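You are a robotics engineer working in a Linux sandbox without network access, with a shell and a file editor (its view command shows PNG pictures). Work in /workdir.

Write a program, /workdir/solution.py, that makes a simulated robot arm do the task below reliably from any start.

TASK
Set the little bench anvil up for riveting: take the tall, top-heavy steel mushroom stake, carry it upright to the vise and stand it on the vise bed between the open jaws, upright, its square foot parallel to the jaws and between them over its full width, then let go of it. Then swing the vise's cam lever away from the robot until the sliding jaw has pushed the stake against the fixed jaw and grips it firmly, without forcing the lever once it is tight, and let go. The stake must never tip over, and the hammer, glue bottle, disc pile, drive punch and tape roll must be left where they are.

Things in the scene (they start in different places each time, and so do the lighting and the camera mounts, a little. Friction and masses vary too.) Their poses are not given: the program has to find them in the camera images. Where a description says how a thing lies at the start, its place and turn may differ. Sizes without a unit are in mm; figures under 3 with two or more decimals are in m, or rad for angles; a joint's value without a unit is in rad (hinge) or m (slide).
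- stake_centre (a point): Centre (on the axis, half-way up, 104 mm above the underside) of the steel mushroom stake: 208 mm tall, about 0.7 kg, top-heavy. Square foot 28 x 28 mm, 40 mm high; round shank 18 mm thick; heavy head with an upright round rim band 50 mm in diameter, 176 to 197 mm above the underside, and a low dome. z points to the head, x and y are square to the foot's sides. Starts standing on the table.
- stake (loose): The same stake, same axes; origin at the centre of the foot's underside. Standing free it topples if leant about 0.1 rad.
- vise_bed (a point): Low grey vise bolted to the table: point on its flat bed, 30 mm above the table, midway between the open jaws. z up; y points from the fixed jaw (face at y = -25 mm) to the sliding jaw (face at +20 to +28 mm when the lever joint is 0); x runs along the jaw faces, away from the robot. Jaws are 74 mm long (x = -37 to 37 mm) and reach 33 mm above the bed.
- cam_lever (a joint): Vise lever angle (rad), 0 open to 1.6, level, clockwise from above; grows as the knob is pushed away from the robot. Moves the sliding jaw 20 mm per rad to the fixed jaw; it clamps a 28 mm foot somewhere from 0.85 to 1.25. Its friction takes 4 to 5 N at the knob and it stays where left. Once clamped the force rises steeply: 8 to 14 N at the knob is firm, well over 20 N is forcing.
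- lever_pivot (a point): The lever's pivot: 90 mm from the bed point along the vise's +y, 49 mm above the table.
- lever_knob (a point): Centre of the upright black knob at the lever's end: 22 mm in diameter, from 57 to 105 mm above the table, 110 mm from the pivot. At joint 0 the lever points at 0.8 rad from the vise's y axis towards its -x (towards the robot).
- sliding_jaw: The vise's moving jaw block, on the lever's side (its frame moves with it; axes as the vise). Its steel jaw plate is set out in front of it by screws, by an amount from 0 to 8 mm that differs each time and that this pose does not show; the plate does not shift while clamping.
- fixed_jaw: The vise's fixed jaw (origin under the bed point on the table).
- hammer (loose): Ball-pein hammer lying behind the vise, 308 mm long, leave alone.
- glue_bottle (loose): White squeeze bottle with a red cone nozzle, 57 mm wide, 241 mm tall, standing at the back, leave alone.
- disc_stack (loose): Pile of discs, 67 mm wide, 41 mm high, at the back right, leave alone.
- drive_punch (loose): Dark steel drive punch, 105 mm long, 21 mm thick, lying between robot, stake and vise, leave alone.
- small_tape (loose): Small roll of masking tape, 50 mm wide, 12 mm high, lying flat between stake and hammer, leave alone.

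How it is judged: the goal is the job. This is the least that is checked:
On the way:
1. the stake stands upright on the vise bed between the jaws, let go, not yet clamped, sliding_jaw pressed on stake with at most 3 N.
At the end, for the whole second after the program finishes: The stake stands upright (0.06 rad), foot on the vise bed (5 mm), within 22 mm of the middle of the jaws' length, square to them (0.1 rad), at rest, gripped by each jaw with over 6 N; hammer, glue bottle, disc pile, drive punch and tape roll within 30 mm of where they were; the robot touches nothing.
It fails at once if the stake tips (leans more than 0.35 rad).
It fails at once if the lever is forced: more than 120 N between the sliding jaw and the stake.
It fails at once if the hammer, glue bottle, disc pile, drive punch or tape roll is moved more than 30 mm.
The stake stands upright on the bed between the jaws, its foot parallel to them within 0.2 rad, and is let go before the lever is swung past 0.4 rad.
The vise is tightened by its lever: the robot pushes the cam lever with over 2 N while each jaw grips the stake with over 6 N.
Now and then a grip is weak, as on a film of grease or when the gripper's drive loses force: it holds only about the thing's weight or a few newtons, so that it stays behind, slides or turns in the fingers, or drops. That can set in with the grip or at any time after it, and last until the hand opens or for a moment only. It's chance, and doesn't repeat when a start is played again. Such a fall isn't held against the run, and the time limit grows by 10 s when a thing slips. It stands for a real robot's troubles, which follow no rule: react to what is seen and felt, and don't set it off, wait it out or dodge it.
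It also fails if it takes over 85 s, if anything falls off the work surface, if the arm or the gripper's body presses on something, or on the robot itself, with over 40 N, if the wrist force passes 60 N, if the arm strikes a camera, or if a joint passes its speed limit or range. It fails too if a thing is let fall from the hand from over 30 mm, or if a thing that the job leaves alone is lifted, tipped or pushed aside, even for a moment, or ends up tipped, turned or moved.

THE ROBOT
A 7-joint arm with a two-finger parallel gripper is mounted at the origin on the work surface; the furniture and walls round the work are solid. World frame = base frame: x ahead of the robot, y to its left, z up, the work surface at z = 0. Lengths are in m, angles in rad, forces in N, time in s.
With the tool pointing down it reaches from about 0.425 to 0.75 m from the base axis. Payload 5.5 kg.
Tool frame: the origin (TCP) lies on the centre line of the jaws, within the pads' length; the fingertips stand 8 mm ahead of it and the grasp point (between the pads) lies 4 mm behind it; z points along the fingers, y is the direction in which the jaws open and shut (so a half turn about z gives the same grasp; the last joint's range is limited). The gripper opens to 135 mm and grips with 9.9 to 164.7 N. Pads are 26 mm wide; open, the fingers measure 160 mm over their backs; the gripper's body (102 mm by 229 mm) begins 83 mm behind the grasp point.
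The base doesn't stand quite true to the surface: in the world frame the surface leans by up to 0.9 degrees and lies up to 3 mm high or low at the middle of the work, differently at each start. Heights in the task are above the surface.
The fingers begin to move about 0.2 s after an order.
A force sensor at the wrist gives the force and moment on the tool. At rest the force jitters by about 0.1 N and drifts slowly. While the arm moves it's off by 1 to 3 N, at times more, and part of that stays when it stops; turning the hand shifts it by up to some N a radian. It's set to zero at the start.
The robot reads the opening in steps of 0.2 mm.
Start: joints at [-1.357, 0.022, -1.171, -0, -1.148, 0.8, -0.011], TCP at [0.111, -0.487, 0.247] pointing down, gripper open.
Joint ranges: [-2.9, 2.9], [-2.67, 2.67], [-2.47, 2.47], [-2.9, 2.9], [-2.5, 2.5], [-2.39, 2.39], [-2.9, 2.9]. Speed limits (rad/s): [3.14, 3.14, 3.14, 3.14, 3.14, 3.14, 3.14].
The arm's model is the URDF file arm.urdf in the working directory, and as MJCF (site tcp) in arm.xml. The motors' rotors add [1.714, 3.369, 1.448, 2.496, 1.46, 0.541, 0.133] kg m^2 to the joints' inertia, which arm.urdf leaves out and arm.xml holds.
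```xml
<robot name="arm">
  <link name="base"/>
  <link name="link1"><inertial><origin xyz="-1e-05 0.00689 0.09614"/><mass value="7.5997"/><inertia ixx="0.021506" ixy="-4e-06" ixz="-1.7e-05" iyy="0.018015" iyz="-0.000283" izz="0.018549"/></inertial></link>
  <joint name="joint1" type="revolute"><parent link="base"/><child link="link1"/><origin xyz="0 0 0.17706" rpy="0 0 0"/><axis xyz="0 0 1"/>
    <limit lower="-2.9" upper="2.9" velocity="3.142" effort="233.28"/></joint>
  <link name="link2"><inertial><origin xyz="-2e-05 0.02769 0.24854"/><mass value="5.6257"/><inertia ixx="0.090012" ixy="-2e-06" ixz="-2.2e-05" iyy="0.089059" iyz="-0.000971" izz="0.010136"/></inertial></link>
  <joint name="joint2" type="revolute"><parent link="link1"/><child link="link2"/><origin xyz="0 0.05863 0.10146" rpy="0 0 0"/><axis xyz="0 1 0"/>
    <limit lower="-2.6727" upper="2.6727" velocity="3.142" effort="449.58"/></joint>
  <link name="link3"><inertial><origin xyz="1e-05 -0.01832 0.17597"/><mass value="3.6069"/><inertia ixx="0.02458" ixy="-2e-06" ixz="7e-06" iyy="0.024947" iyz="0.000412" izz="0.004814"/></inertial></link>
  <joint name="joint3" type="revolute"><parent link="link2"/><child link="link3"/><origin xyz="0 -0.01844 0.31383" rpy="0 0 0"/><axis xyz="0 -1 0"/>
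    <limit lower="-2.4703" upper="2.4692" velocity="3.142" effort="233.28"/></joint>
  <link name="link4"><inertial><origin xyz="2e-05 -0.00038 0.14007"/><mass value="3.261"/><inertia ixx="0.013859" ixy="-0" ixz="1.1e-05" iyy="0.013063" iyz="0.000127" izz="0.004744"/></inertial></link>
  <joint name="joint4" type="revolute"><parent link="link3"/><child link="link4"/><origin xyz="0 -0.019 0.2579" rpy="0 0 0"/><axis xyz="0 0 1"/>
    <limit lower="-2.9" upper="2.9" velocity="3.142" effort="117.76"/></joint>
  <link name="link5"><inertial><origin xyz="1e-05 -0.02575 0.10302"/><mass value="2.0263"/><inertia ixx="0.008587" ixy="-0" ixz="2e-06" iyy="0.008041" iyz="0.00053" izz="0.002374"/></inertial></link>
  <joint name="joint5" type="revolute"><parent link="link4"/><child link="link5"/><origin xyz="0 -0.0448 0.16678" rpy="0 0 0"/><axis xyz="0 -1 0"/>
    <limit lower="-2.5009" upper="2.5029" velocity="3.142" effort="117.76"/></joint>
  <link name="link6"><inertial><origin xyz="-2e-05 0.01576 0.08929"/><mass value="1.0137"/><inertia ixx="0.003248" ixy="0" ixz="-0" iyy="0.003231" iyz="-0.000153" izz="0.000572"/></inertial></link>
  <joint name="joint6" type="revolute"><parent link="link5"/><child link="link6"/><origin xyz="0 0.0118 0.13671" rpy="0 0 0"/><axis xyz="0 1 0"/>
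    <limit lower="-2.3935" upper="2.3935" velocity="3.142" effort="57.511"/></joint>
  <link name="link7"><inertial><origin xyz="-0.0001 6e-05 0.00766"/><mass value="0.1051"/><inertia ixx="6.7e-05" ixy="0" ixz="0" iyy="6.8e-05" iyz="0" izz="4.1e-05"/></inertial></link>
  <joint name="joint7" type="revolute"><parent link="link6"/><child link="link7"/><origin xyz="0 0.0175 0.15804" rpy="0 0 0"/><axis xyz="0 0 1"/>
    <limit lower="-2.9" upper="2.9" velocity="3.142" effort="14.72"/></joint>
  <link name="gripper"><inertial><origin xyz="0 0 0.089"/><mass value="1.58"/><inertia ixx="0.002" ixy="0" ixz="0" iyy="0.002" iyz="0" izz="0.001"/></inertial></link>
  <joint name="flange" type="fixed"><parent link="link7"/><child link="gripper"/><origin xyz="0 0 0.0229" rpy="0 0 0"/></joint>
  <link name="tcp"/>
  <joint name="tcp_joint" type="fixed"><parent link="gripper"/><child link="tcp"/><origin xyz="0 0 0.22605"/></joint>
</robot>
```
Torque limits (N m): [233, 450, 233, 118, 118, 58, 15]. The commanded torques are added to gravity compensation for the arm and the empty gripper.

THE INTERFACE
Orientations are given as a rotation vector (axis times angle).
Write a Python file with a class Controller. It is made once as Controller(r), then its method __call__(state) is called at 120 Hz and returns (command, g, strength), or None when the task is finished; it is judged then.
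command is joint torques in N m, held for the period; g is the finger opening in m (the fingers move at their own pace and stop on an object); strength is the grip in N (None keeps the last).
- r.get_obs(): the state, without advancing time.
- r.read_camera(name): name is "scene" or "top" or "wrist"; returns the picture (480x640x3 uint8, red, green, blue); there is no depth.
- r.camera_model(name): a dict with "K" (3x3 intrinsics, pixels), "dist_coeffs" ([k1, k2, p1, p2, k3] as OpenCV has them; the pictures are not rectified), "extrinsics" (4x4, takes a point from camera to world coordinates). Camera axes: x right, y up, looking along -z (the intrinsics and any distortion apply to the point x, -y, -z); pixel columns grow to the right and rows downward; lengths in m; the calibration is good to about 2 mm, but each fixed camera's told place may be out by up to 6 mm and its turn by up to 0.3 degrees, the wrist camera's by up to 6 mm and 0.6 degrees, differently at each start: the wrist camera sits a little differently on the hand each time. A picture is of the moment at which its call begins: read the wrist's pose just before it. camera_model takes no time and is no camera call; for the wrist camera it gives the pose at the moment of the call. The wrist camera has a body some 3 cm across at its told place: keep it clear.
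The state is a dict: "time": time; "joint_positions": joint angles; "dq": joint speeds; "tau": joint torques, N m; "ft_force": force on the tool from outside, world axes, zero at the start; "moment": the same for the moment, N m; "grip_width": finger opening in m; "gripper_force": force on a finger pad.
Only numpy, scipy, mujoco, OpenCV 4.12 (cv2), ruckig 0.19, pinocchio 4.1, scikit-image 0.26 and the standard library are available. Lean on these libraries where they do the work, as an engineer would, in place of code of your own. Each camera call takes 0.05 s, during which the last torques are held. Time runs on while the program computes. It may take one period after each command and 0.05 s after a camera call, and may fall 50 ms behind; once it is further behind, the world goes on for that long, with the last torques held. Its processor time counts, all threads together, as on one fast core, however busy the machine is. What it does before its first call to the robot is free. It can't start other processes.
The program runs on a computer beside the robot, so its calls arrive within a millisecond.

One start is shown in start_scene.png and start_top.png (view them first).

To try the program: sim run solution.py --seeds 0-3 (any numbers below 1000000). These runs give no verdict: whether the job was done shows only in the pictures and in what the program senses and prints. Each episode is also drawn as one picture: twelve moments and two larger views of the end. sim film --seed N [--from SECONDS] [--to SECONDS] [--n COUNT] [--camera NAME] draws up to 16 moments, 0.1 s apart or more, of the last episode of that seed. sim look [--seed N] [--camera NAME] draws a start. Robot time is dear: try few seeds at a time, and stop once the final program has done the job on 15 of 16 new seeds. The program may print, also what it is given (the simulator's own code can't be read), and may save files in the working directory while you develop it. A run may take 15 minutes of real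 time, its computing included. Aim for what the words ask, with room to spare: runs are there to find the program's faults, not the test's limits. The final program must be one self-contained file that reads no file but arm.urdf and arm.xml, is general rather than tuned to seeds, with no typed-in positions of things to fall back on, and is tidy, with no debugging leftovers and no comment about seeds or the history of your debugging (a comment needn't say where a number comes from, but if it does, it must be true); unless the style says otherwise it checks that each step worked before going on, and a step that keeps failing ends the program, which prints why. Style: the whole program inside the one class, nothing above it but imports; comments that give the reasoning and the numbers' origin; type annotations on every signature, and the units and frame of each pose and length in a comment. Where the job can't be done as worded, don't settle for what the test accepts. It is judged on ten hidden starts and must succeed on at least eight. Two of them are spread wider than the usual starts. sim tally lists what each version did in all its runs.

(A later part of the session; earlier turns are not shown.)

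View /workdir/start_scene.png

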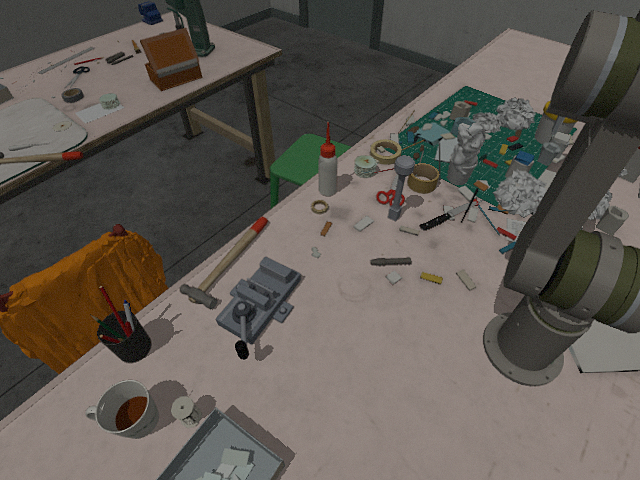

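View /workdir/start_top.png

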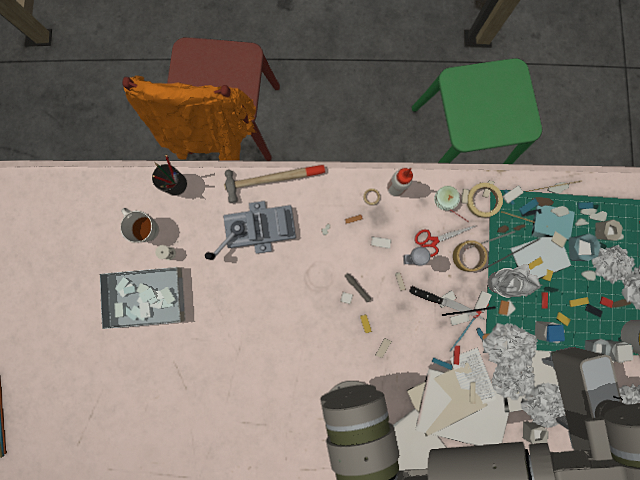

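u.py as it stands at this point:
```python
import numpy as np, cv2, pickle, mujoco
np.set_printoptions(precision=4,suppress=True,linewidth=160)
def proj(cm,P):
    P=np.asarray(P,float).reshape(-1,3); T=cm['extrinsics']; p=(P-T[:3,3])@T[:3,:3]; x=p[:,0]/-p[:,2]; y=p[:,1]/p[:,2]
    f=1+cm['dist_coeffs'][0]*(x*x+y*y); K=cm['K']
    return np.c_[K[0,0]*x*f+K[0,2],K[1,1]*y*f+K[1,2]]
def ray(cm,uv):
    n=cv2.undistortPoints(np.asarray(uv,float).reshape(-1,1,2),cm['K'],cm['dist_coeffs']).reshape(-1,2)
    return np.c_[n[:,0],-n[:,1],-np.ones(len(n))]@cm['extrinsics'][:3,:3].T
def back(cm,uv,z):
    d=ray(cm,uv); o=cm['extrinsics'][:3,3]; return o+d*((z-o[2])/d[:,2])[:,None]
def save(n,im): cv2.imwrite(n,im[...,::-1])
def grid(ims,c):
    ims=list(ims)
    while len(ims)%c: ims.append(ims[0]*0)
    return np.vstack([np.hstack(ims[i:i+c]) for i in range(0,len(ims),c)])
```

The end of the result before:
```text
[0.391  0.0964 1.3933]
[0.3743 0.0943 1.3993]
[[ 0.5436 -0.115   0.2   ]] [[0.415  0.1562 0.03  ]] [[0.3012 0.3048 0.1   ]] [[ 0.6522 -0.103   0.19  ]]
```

```bash
cd /workdir; sed -i '2a STAKE=[.5436,-.115]; VISE=[.415,.156]' probe2.py; time sim run probe2.py --seeds 1; python -c "
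from u import *
P,L=pickle.load(open('d/c0.pkl','rb')); L=np.array(L)
save('a.png',grid([p[3] for p in P[3:12]],3))
print(np.abs(L[:,1:8]-L[:,8:15]).max(0))
for r in L[::40]: print(round(r[0],2),(r[1:8]-r[8:15])*1000,r[22:29].round(1),r[29:33].round(2))
"
```

View /workdir/a.png

```text
seed 1: ran (28.2 s)
  peaks (forces smoothed over 0.04 s; joint_speed as a share of its limit): {'wrist_N': 2.49, 'joint_speed': 0.71}
  printed:
    [ 0.3  -0.38  0.36] [-0.91  0.13 -0.78  0.   -1.31  0.92 -0.01] 3.149377765019382e-16
    [ 0.4636 -0.115   0.3   ] [-0.26  0.01 -1.06  0.   -1.22  0.85 -0.26] 1.6653345369377348e-16
    [ 0.5136 -0.115   0.27  ] [-0.32 -0.32 -1.5   0.09 -0.98  0.69 -0.3 ] 3.3306690738754696e-16
    [ 0.5436 -0.115   0.28  ] [-0.22  0.25 -0.85 -0.   -1.2   0.84  0.78] 3.616365146905433e-16
    [ 0.5436 -0.115   0.28  ] [-0.22  0.25 -0.85  0.   -1.2   0.84 -1.22] 1.6743913321447645e-16
    [0.415 0.156 0.28 ] [ 0.35 -0.12 -1.23 -0.   -1.19  0.84  0.35] 2.0560956806223074e-16
    [0.415 0.186 0.125] [ 0.41 -0.17 -1.63 -0.   -0.99  0.69  0.41] 3.286174441604517e-16
    [0.415 0.186 0.125] [ 0.41 -0.17 -1.63  0.   -0.99  0.69 -1.09] 2.702692218087353e-16
    [0.415 0.186 0.125] [ 0.41 -0.17 -1.63 -0.   -0.99  0.69  1.91] 3.920180654971513e-16
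    [0.395 0.186 0.14 ] [ 0.86 -0.92 -2.26 -0.38 -0.86  0.6   0.84] 2.288754544830852e-16
    [0.35 0.35 0.5 ] [ 0.77  0.58  0.12  0.   -1.23  1.46  0.77] 3.493162144801998e-05
seed 1 drawn, picture: /workdir/pics/film_15_1.png
1 run
[0.0103 0.0162 0.019  0.0079 0.0093 0.0184 0.0179]
0.0 [0. 0. 0. 0. 0. 0. 0.] [ 0.1  0.1 -0.1 -0.1 -0.  -0.  -0. ] [0.   0.   0.   0.14]
0.43 [ 3.6596  6.9651 10.5565 -0.0632 -4.7961  7.8904 -0.2105] [17.  36.7 20.   2.5 -6.6  5.8 -0. ] [-0.81 -0.35 -0.86  0.13]
0.77 [ 1.0092  3.0183  3.7199 -0.0008 -1.0948  3.019  -1.0718] [15.7 32.4 19.5  2.3 -6.5  5.1 -0.2] [ 0.48  0.52 -0.39  0.13]
1.1 [ 0.1368  0.2474  0.6116 -0.1192  0.0153  0.1819 -2.2495] [10.9 33.  15.9  1.4 -5.8  4.8 -0.5] [0.29 0.77 0.04 0.13]
1.43 [-0.377  -0.4463 -0.6993 -0.0961  0.4319 -0.318  -2.8498] [ 8.8 31.7 13.8  0.9 -5.2  4.6 -0.8] [ 1.62  1.76 -0.29  0.13]
1.77 [-0.4598 -0.4145 -0.7251 -0.0438  0.4032 -0.3225 -2.857 ] [10.7 30.4 14.7  1.1 -5.2  4.6 -1.1] [ 0.75  0.67 -0.04  0.13]
2.1 [-0.4601 -0.4173 -0.7322 -0.0051  0.3674 -0.3438  0.5854] [ 9.3 29.1 13.6  0.8 -4.8  4.4 -0.9] [0.69 0.63 0.44 0.13]
2.48 [ 0.4689 -3.5848 -8.1332 -0.0062  2.8688 -2.0555 -0.168 ] [15.4 17.3 -6.9  1.7 -0.6  3.1 -1. ] [-0.02  0.21 -0.31  0.13]
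2.82 [  0.0372 -11.6128 -13.887   -0.0643   4.8653 -12.2969  -0.3655] [ 16.7 -34.8 -17.3   1.3   5.7  -4.7  -1.1] [-0.24 -0.28  0.69  0.13]
3.15 [ 0.2534 -1.7536 -1.8445 -0.0575  0.4327 -4.1859 -0.2486] [ 14.8 -33.7 -16.7   1.    5.6  -4.7  -1. ] [1.02 0.76 0.42 0.13]
3.48 [-0.0082 -0.0596  0.1113 -0.0659  0.0466 -0.4137  0.0625] [ 11.9 -31.9 -16.5   0.4   5.5  -4.7  -1. ] [ 1.47  1.69 -0.78  0.13]
3.82 [-0.3081  0.2361  0.6044 -0.1151 -0.1185  0.0539  0.4101] [  9.5 -30.4 -15.5  -0.1   5.4  -4.7  -0.9] [ 1.3   2.29 -0.7   0.13]
4.15 [-0.409   0.2015  0.4091 -0.0697 -0.102   0.1877  0.3753] [ 10.7 -30.6 -15.5  -0.1   5.5  -4.7  -0.9] [ 0.63  1.62 -0.41  0.13]
4.48 [-0.3589  0.2121  0.419  -0.0652 -0.1058  0.1254  0.4101] [ 10.3 -29.9 -14.9  -0.3   5.4  -4.6  -0.9] [ 0.44  1.58 -0.32  0.13]
4.87 [-1.3597 -0.7125 -1.0122  1.1915  0.3707 -1.0249 -0.2435] [  4.1 -39.6 -19.6   5.9   7.4  -5.4  -1. ] [0.46 1.44 0.22 0.13]
5.2 [-5.5865 -1.8406 -2.1416  2.9989  1.2471 -0.9005 -0.2291] [-12.  -41.  -22.3   9.7   7.7  -5.5  -1. ] [0.29 1.74 0.46 0.13]
5.53 [-0.8018  0.575   1.2946  0.1705 -0.2902  0.193   0.081 ] [-10.9 -26.5 -13.4   7.1   4.6  -4.6  -0.9] [0.69 1.61 0.04 0.13]
5.87 [ 0.1006  1.6725  2.5011 -0.3157 -1.0883  0.8532  0.2704] [-11.3 -27.7 -14.1   7.7   5.3  -4.7  -0.9] [0.22 1.42 0.42 0.13]
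6.2 [ 0.1778  1.687   2.5312 -0.2933 -1.0844  0.9175  0.321 ] [-11.3 -22.5  -9.7   7.    4.2  -4.3  -0.9] [-0.08  1.52  0.46  0.13]
6.58 [ 4.6176 15.4105 18.9213 -4.3451 -8.993   7.4924 17.7339] [ 2.3 43.9 22.6 -5.8 -7.9  0.7  1.6] [-0.68  1.52  0.25  0.13]
6.92 [ 4.6622  4.8554  6.4739 -3.3806 -2.2479  9.108   6.1645] [12.2 44.1 21.2 -8.9 -6.8  5.2  1.8] [-0.47  1.57 -0.01  0.07]
7.25 [-0.0173  0.7807  1.7293 -0.3388 -0.3214  0.9981  0.887 ] [11.5 36.9 18.4 -8.4 -6.3  5.   1.3] [ 0.21  0.59 -0.24  0.07]
7.58 [-0.5722 -1.1129 -1.0241  0.2371  0.6666 -0.5603 -2.8702] [10.9 28.3 15.2 -7.6 -5.1  4.7  0.8] [ 0.52  0.47 -0.11  0.07]
7.92 [-0.3995 -1.4208 -1.7126  0.2583  0.6742 -0.6096 -3.15  ] [10.7 29.6 15.  -7.9 -5.1  4.6  0.8] [0.49 0.4  0.24 0.07]
8.25 [-0.4257 -1.3355 -1.7031  0.2097  0.6963 -0.6594 -3.1239] [ 9.7 24.4 13.3 -7.4 -4.4  4.3  0.4] [0.64 0.29 0.27 0.07]
8.63 [ -0.4068  -1.3634  -1.7233   0.2698   0.6736  -0.6561 -13.6013] [ 8.6 18.5 11.6 -7.1 -3.7  4.  -1.5] [0.1  0.75 0.23 0.07]
8.97 [-0.3935 -1.3833 -1.7395  0.26    0.6361 -0.6296 -5.7178] [ 7.6 13.   9.8 -6.6 -3.   3.8 -1.9] [ 0.3   0.4  -0.21  0.07]
9.3 [-0.3869 -1.3734 -1.7336  0.246   0.6454 -0.7126 -3.0467] [ 6.6  7.4  8.1 -6.4 -2.3  3.5 -2. ] [ 0.9   1.73 -0.01  0.07]
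9.63 [-0.3578 -1.3925 -1.7114  0.1966  0.72   -0.6402  0.1697] [ 5.3  1.7  6.5 -6.2 -1.5  3.3 -1.5] [-0.51  1.59 -0.05  0.07]
9.97 [-0.3556 -1.299  -1.7179  0.2026  0.6343 -0.6503  2.9883] [ 4.6 -3.3  4.6 -5.7 -0.9  3.  -0.9] [-0.47  1.93 -0.74  0.07]
10.3 [-0.4039 -1.3661 -1.6659  0.2424  0.6691 -0.5701  3.47  ] [ 3.3 -8.9  3.  -5.3 -0.1  2.7 -0.8] [-0.2   1.9  -0.18  0.07]
10.63 [-0.3926 -1.3609 -1.7047  0.2144  0.6252 -0.6403  3.1026] [  2.2 -14.4   1.2  -4.9   0.6   2.5  -0.6] [-0.29  2.04 -0.14  0.07]
11.02 [-0.1241 -1.5393 -1.9283  0.247   0.6551 -0.6745  3.8645] [  5.1 -23.6  -1.2  -4.    1.2   2.3   0.1] [-0.26  2.01 -0.05  0.07]
11.35 [ 1.6169 -3.8419 -8.1007  0.2442  1.2222 -1.0568  8.7244] [ 15.9 -37.4 -17.4  -1.7   1.3   2.4   1.6] [ 0.43  1.89 -0.26  0.07]
11.68 [ 0.5683 -1.0946 -1.8653  0.2198  3.2125 -2.5176  3.5539] [ 15.5 -38.8 -17.7  -1.3   6.2   0.4   1.8] [-1.13  0.76 -0.39  0.07]
12.02 [ 0.4921 -0.2639 -0.1574  0.2061  0.0579 -4.614   1.4024] [ 13.3 -36.  -17.7  -0.9   5.4  -2.4   1.6] [ 2.05  1.2  -0.23  0.07]
12.35 [ 0.1364  0.1792  0.638   0.1726 -0.5557 -5.94   -1.2513] [ 10.7 -32.2 -16.3  -0.7   5.6  -5.1   1.2] [ 0.49  1.67 -0.53  0.07]
12.68 [-0.1873  0.6574  0.9798  0.2502 -0.1255 -0.2152 -2.9419] [  9.8 -28.8 -15.4  -0.3   5.7  -4.7   0.8] [-0.01  1.72  0.33  0.07]
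13.02 [-0.3299  0.4832  0.6757  0.2657 -0.1003  0.0984 -2.462 ] [ 11.2 -29.8 -15.1   0.6   5.5  -4.7   0.8] [ 0.74  1.31 -0.11  0.07]
13.35 [-0.3353  0.4772  0.6903  0.2941 -0.1914  0.1271 -2.4577] [ 10.3 -27.6 -14.1   1.    5.4  -4.7   0.5] [0.78 1.55 0.   0.07]
13.73 [ 0.7431 -0.8567 -1.0944  0.2659  0.2349 -0.6678 -0.8417] [ 12.4 -33.6 -18.9   1.8   6.3  -5.    0.6] [0.51 1.28 0.54 0.07]
14.07 [-0.0565 -0.3886 -0.6955  0.235   0.5102 -0.1574  2.8236] [ 12.1 -30.5 -20.1   2.4   6.7  -5.1   1. ] [0.18 0.77 0.52 0.13]
14.4 [-0.0811 -0.1253 -0.0079  0.1945  0.2223 -0.1679  0.3696] [ 11.5 -31.7 -17.4   2.7   6.1  -4.9   0.9] [0.57 1.91 0.28 0.13]
14.73 [-0.0542  0.2234  0.8377  0.2738 -0.3953  0.241  -0.1279] [ 11.1 -31.5 -14.3   3.3   5.1  -4.6   0.9] [ 0.19  1.5  -0.48  0.13]
15.07 [-0.0903  0.3225  0.8745  0.1866 -0.4208  0.396  -0.2237] [ 11.2 -30.2 -15.3   3.5   5.4  -4.6   0.9] [0.25 1.57 0.19 0.13]
15.4 [-0.0828  0.3383  0.8277  0.234  -0.5039  0.3045 -0.2083] [ 11.  -29.5 -13.6   4.2   4.9  -4.5   0.9] [0.37 1.49 0.06 0.13]
15.78 [ -0.1261   0.2873   0.8737   0.2902  -0.4581   0.3077 -13.6698] [ 10.9 -29.2 -11.8   4.7   4.4  -4.4  -1.5] [ 0.08  1.34 -0.26  0.13]
16.12 [-0.0735  0.2998  0.8637  0.2163 -0.4658  0.3701 -7.6378] [ 10.9 -28.3 -10.1   5.2   3.9  -4.2  -1.7] [ 0.28  1.26 -0.59  0.13]
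16.45 [-0.0786  0.3301  0.8723  0.2503 -0.4144  0.3255 -2.7895] [ 10.6 -27.8  -8.3   5.7   3.5  -4.   -1.7] [ 0.39  2.22 -0.27  0.13]
16.78 [-0.0464  0.3256  0.8441  0.2286 -0.465   0.3314 -0.2316] [ 10.4 -27.1  -6.5   6.2   3.   -3.9  -1.4] [-0.5   1.88 -0.09  0.13]
17.12 [-0.1085  0.3321  0.7702  0.2237 -0.4613  0.3335  2.0493] [ 10.2 -26.4  -5.1   6.6   2.5  -3.7  -1. ] [-0.68  2.11 -0.11  0.13]
17.45 [-0.1136  0.3278  0.8032  0.2433 -0.4883  0.3908  2.7439] [ 10.  -25.8  -3.1   7.1   2.   -3.6  -0.8] [-0.82  2.16  0.17  0.13]
17.78 [-0.1352  0.3906  0.8587  0.2247 -0.4806  0.342   2.3672] [  9.7 -25.1  -1.2   7.6   1.6  -3.4  -0.7] [-0.62  2.09 -0.02  0.13]
18.17 [-0.0944  0.3164  0.7938  0.1942 -0.4324  0.3699  2.3678] [  9.6 -24.7   0.6   8.    1.1  -3.3  -0.4] [-0.76  1.95  0.09  0.13]
18.5 [-0.1105  0.3407  0.8477  0.2473 -0.423   0.346  11.9102] [  9.5 -23.9   2.3   8.6   0.6  -3.1   1.3] [-1.14  2.11  0.27  0.13]
18.83 [-0.0961  0.2943  0.8237  0.2356 -0.4829  0.3937  3.8626] [  9.2 -23.8   4.2   9.    0.1  -2.9   1.7] [-0.86  2.06  0.43  0.13]
19.17 [-0.1345  0.3522  0.8472  0.2155 -0.4441  0.3652  2.782 ] [  8.9 -23.1   5.9   9.3  -0.3  -2.8   1.9] [-0.6   1.15  0.35  0.13]
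19.5 [-0.0974  0.3642  0.8531  0.2771 -0.4392  0.383   1.6661] [  8.8 -22.4   7.7  10.   -0.7  -2.7   1.9] [0.21 2.02 0.34 0.13]
19.83 [-0.109   0.3397  0.8317 -0.7449 -0.5155  0.3474  0.1972] [  8.1 -21.9   9.5   7.5  -1.3  -2.5   1.8] [1.21 0.9  0.01 0.13]
20.17 [-0.061   0.3413  0.8422 -0.755  -0.4757  0.3737 -1.1968] [  7.6 -21.3  11.4   5.5  -1.7  -2.4   1.5] [0.26 0.67 0.33 0.13]
20.5 [-0.1039  0.3402  0.8697 -0.758  -0.4498  0.3441 -2.4146] [  6.9 -20.8  13.4   3.5  -2.1  -2.3   1.1] [ 0.31  0.36 -0.02  0.13]
20.83 [-0.1076  0.3432  0.8424 -0.7747 -0.4669  0.3878 -2.5944] [  6.4 -20.3  15.1   1.7  -2.6  -2.    0.8] [-0.06 -0.24 -0.05  0.13]
21.17 [-0.0898  0.3181  0.8598 -0.7749 -0.4583  0.3542 -1.7518] [  5.9 -20.   17.   -0.1  -3.2  -1.9   0.9] [0.15 0.04 0.15 0.13]
21.5 [-0.1359  0.3483  0.8347 -0.7599 -0.4496  0.3351 -1.7327] [  5.2 -19.5  18.9  -2.   -3.5  -1.8   0.7] [ 0.03 -0.08  0.25  0.13]
21.88 [ 2.3593 -3.3218 -4.1611 -2.8279  0.294  -0.1404 -7.9982] [ 15.2 -38.1   3.2 -10.2  -4.4  -1.1  -0.9] [-0.34 -0.91 -0.83  0.13]
22.22 [ 1.1056 -3.8665 -9.3866 -1.4619  7.9733 -6.6357 -7.1058] [ 14.5 -41.4 -19.4 -10.6   6.4  -5.   -1.4] [0.59 0.18 0.2  0.13]
22.55 [ 0.7641 -1.3226 -1.6024 -0.5907  1.3251 -1.0367 -2.2837] [ 13.9 -41.1 -20.4 -10.9   5.9  -4.9  -1.5] [0.55 0.45 0.02 0.13]
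22.88 [ 0.3963 -0.2289  0.2422 -0.1746 -0.0497  0.1823 -0.337 ] [ 12.7 -35.7 -19.2  -9.9   5.9  -4.9  -1.3] [0.27 1.31 0.37 0.13]
23.22 [-0.1898  0.7277  1.0013  0.261  -0.3785  0.4698  1.4196] [ 11.  -29.2 -16.3  -8.3   5.7  -4.9  -1. ] [0.96 0.76 0.17 0.13]
23.55 [-0.456   1.2666  1.1434  0.5163 -0.3677  0.3721  2.0093] [ 10.6 -25.5 -15.2  -7.7   5.5  -4.8  -0.8] [-0.01  1.73  0.35  0.13]
23.88 [-0.3914  1.0776  0.9283  0.4169 -0.2711  0.2953  1.7007] [ 10.8 -24.8 -15.   -7.6   5.3  -4.7  -0.8] [0.11 1.56 0.36 0.13]
24.22 [-0.4223  1.0361  0.9244  0.4544 -0.2298  0.2776  1.6722] [  9.8 -21.2 -13.4  -6.8   5.1  -4.6  -0.6] [0.1  1.69 0.24 0.13]
24.6 [-3.4257 14.9205 16.3173  7.78   -8.45   18.4309 -0.5249] [-1.4 43.2 29.4 11.1 -7.2  6.5 -0.8] [ 0.14  1.28 -1.15  0.12]
24.93 [-4.9553  4.5611  6.1096  2.3612 -2.3964  5.2747 -1.3521] [-12.   52.6  31.3  11.1  -6.6   6.3  -0.9] [ 0.62  0.86 -0.63  0.05]
25.27 [-0.421   1.834   4.9308  0.3493 -0.9384  1.814  -0.1944] [-11.8  53.4  26.8  10.7  -7.5   6.4  -1. ] [0.91 1.31 1.7  0.03]
25.6 [ 0.5986 -0.1113  2.1172 -0.2427  0.5645 -0.7192  0.0303] [-11.3  41.8  21.4   8.9  -6.6   5.6  -0.9] [0.49 1.75 1.09 0.03]
25.93 [ 0.4929 -2.2731 -3.2269 -0.4248  1.2191 -2.0468  0.0682] [-11.1  29.6  14.5   7.5  -5.2   4.5  -0.9] [0.88 1.73 0.39 0.03]
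26.27 [ 0.1439 -2.3658 -4.0128 -0.4454  0.731  -1.4822  0.0954] [-11.3  30.4  13.5   7.7  -5.4   4.5  -0.9] [ 0.35  1.41 -0.28  0.03]
26.6 [ 0.1576 -2.394  -4.0702 -0.3853  0.7463 -1.5579  0.0699] [-10.6  22.8   8.7   7.1  -4.5   3.8  -0.9] [ 0.39  1.52 -0.23  0.03]

real	0m55.818s
user	0m0.050s
sys	0m0.001s
```

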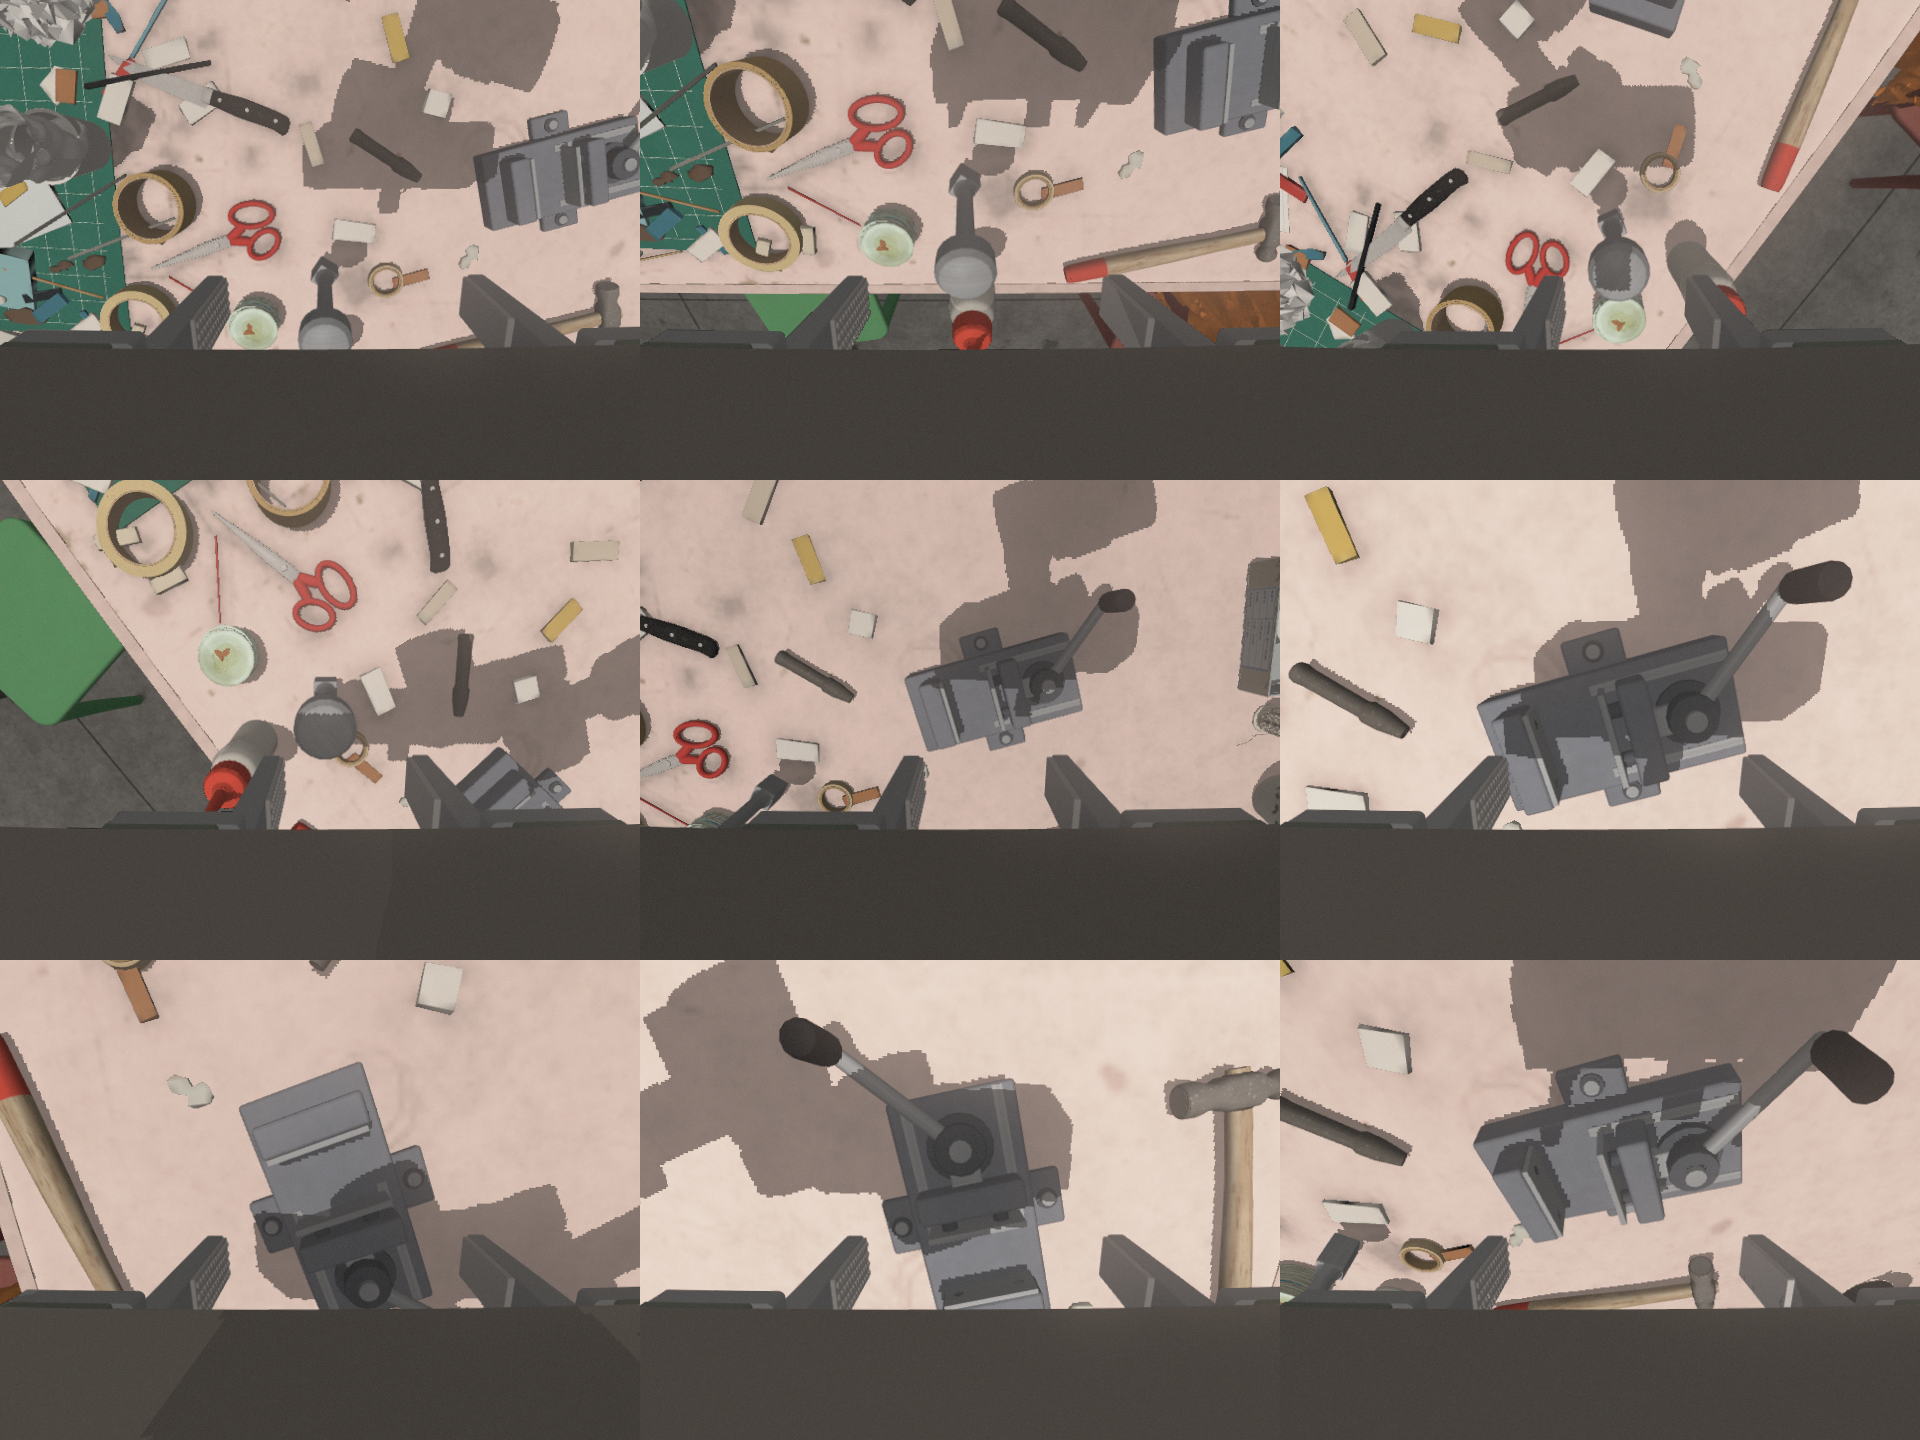

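```bash
cd /workdir; python -c "
from u import *
P,L=pickle.load(open('d/c0.pkl','rb')); L=np.array(L)
z=lambda im,x,y,w,h,f:cv2.resize(np.clip(255*(im[y:y+h,x:x+w]/255.)**.7,0,255).astype('u1'),None,fx=f,fy=f,interpolation=cv2.INTER_CUBIC)
save('a.png',grid([z(P[8][3],180,60,400,300,2.4),z(P[11][3],180,40,400,300,2.4),z(P[9][3],150,70,400,300,2.4),z(P[10][3],100,50,400,300,2.4)],2))
save('b.png',grid([z(P[4][3],160,150,200,200,4),z(P[6][3],230,170,200,200,4),z(P[0][3],340,140,100,100,8),z(P[1][3],320,135,100,100,8)],2))
m=mujoco.MjModel.from_xml_path('arm.xml');d=mujoco.MjData(m)
t=L[:,0];q=L[:,8:15];dq=L[:,15:22];tau=L[:,22:29]
from scipy.ndimage import gaussian_filter1d as G
a=G(np.gradient(dq,t,axis=0),2,axis=0); res=[];gr=[]
for i in range(len(t)):
  d.qpos[:]=q[i];d.qvel[:]=0;d.qacc[:]=0;mujoco.mj_inverse(m,d);g=d.qfrc_inverse.copy();d.qvel[:]=dq[i];d.qacc[:]=a[i];mujoco.mj_inverse(m,d);res.append(tau[i]-(d.qfrc_inverse-g));gr.append(g)
res=G(np.array(res),2,axis=0);gr=np.array(gr)
for j in range(7):
  k=np.abs(dq[:,j])>.04; s=np.sign(dq[k,j]);A=np.c_[s,dq[k,j],s*abs(gr[k,j]),s*0+1]
  x=np.linalg.lstsq(A,res[k,j],rcond=None)[0];print(j,x,(A@x-res[k,j]).std(),np.abs(gr[:,j]).mean())
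print(np.std(dq[-30:],0),np.std(q[-30:],0))
"
```

View /workdir/a.png

View /workdir/b.png

```text
0 [11.3852  5.454   0.      0.0421] 0.11484805063075385 0.0
1 [27.1796 15.2463  0.0964  0.0421] 0.21179284304761808 35.47661009967526
2 [11.9293  6.107   0.0977  0.0601] 0.15855528779377523 39.31018045054524
3 [7.8904 6.8908 0.0669 0.0012] 0.03082975555360704 1.913288025356893
4 [ 5.2471  3.7488  0.0576 -0.0003] 0.029732580296705752 4.456555889567035
5 [4.6899 1.8902 0.0873 0.0032] 0.026114054463086848 0.2711691662623235
6 [   0.9186    0.5188 -145.9436    0.0003] 0.010412040524599129 3.5686384342083696e-06
[0.0004 0.0004 0.0004 0.0003 0.0004 0.0003 0.0003] [0. 0. 0. 0. 0. 0. 0.]
```

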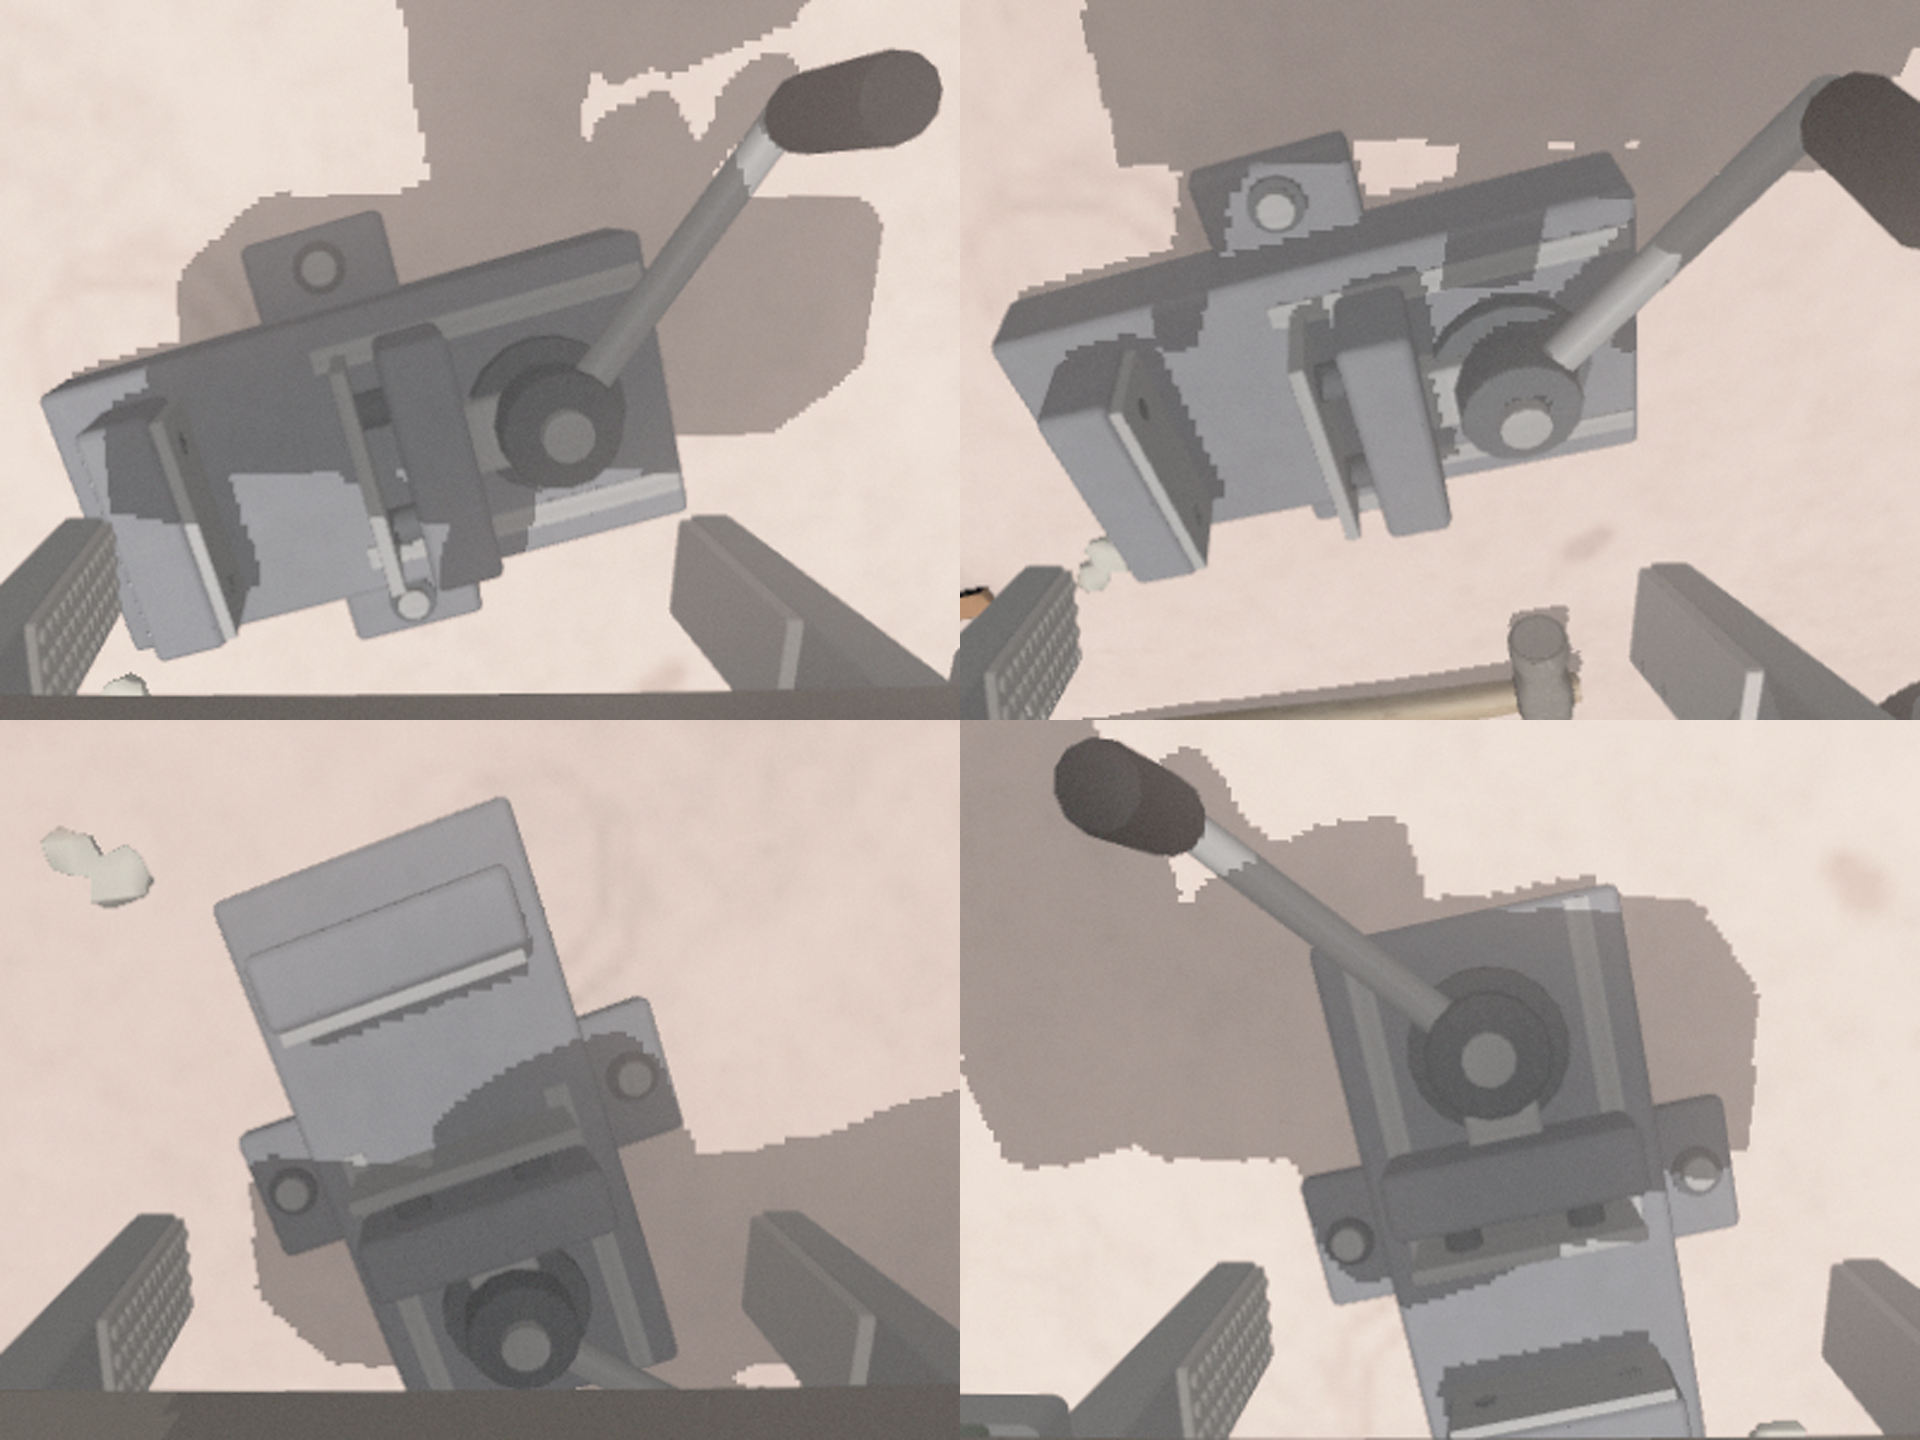

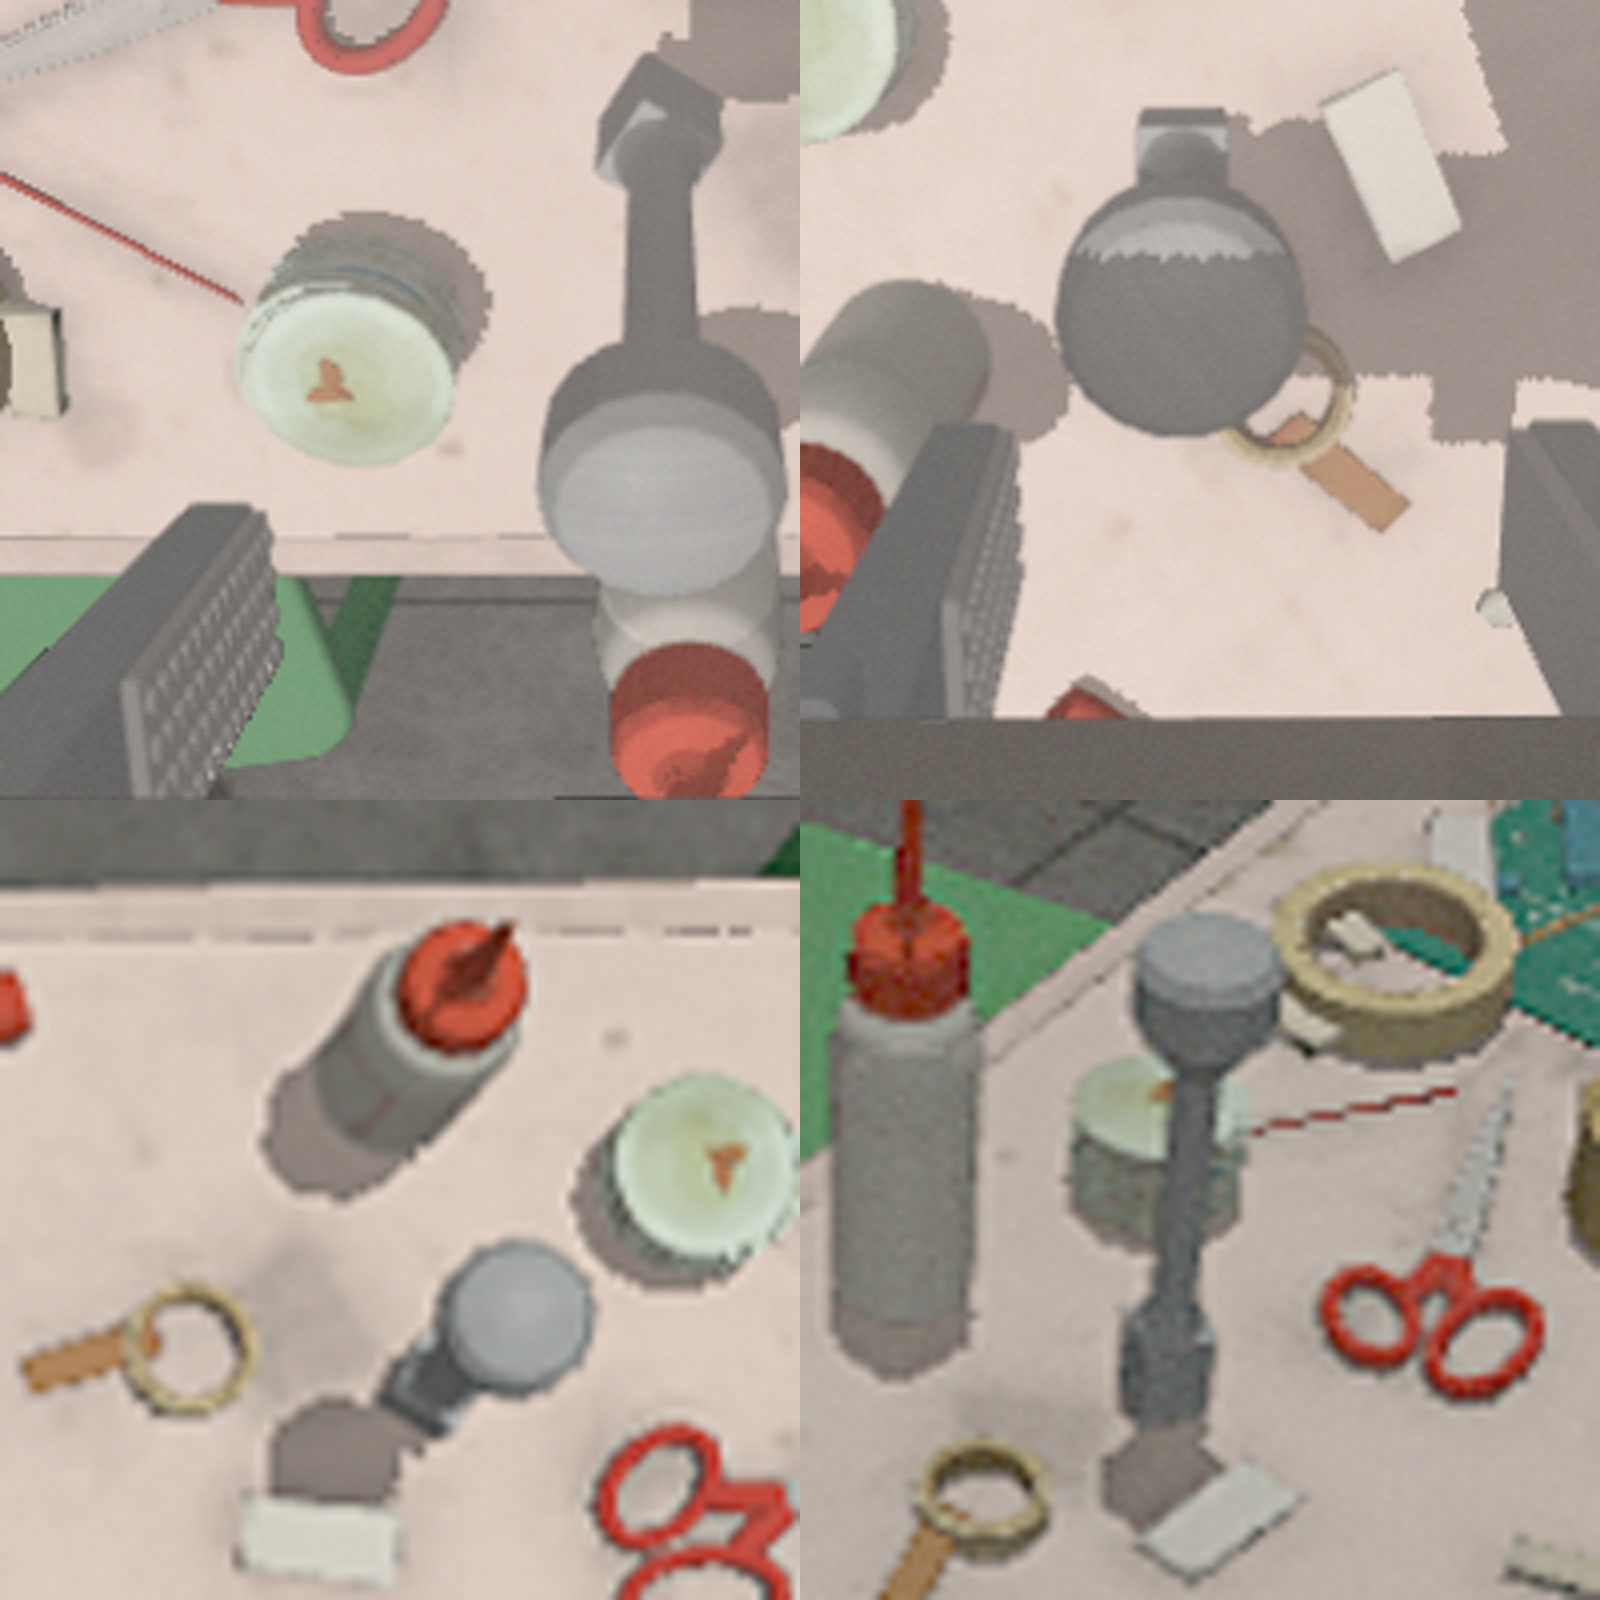

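```bash
cd /workdir; python -c "
from u import *
P,L=pickle.load(open('d/c0.pkl','rb'))
from scipy.optimize import least_squares
from scipy.spatial.transform import Rotation as Rot
A=lambda u,v:(8,u/2.4+180,v/2.4+60);B=lambda u,v:(11,(u-960)/2.4+180,v/2.4+40);C=lambda u,v:(9,u/2.4+150,(v-720)/2.4+70);D=lambda u,v:(10,(u-960)/2.4+100,(v-720)/2.4+50)
pts={'cap':[A(568,436),B(1526,428),C(526,1348),D(1488,1059)],'boltN':[A(318,268),B(1275,211),C(632,1078),D(1348,1243)],'boltF':[A(413,604),C(292,1194),D(1697,1174)],
'fjN':[A(163,403),B(1121,413),C(527,960)],'fjF':[A(237,636),B(1208,565),C(284,1048),D(1682,1397)],
'baseNfix':[A(40,398),B(991,347),C(508,795)],'baseFfix':[C(213,906)],'baseFlev':[A(687,508),B(1637,440),D(1617,883)],'baseNlev':[A(640,232),B(1635,195),C(678,1358),D(1309,948)],
'earN1':[A(241,248),C(647,995),D(1334,1306)],'earN2':[A(380,209),C(683,1126),D(1301,1178)],'earF1':[A(360,640),C(239,1137),D(1739,1224)],'earF2':[A(482,609),C(288,1256),D(1721,1093)],
'knob':[A(900,97),D(1097,784)],'fjbackN':[A(107,420),B(1040,420),C(508,865)],'fjbackF':[A(161,660),B(1140,583),C(245,960)],'slF':[A(502,574),B(1451,525),D(1640,1123)]}
pts={k:v for k,v in pts.items() if len(v)>1}
def cam(i,x):
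  c=dict(P[i][1]);T=np.eye(4);T[:3,:3]=Rot.from_rotvec(x[3:6]).as_matrix();T[:3,3]=x[:3];c['extrinsics']=c['extrinsics']@T;return c
def f(x):
  r=[x[:3]/.004,x[3:6]/.007]
  for n,(k,v) in enumerate(pts.items()):
    for i,u,w in v: r.append(proj(cam(i,x),x[6+3*n:9+3*n])[0]-[u-.29,w-.29])
  return np.concatenate(r)
s=least_squares(f,np.r_[np.zeros(6),np.tile([.41,.16,.03],len(pts))],loss='soft_l1');x=s.x;print(x[:6],s.fun.std())
X=dict(zip(pts,x[6:].reshape(-1,3)))
ex=X['boltF']-X['boltN'];yaw=np.arctan2(ex[1],ex[0]);R=Rot.from_euler('z',yaw).as_matrix();o=X['cap']-R@[0,.09,0];o[2]=0;print(o,yaw)
for k in X: print(k,((X[k]-o)@R*1000).round(1))
"
```

```text
[0.0036 0.0008 0.0006 0.0046 0.0012 0.0005] 1.4553341928797376
[0.4209 0.1528 0.    ] 0.27272583137000794
cap [-0.  90.  66.8]
boltN [-64.1  30.2  19.3]
boltF [62.6 30.2 20.4]
fjN [-37.3 -24.3  65.3]
fjF [ 37.1 -24.6  64.5]
baseNfix [-49.8 -70.8  31.5]
baseFlev [ 49.3 131.8  29.5]
baseNlev [-48.8 131.8  33.8]
earN1 [-77.4   5.9  13.7]
earN2 [-77.1  55.4  12.3]
earF1 [75.8  5.9 11.9]
earF2 [76.3 54.9 11. ]
knob [-71.1 172.4 108.3]
fjbackN [-40.2 -50.1  62.8]
fjbackF [ 38.5 -51.1  64. ]
slF [39.9 61.7 62.3]
```

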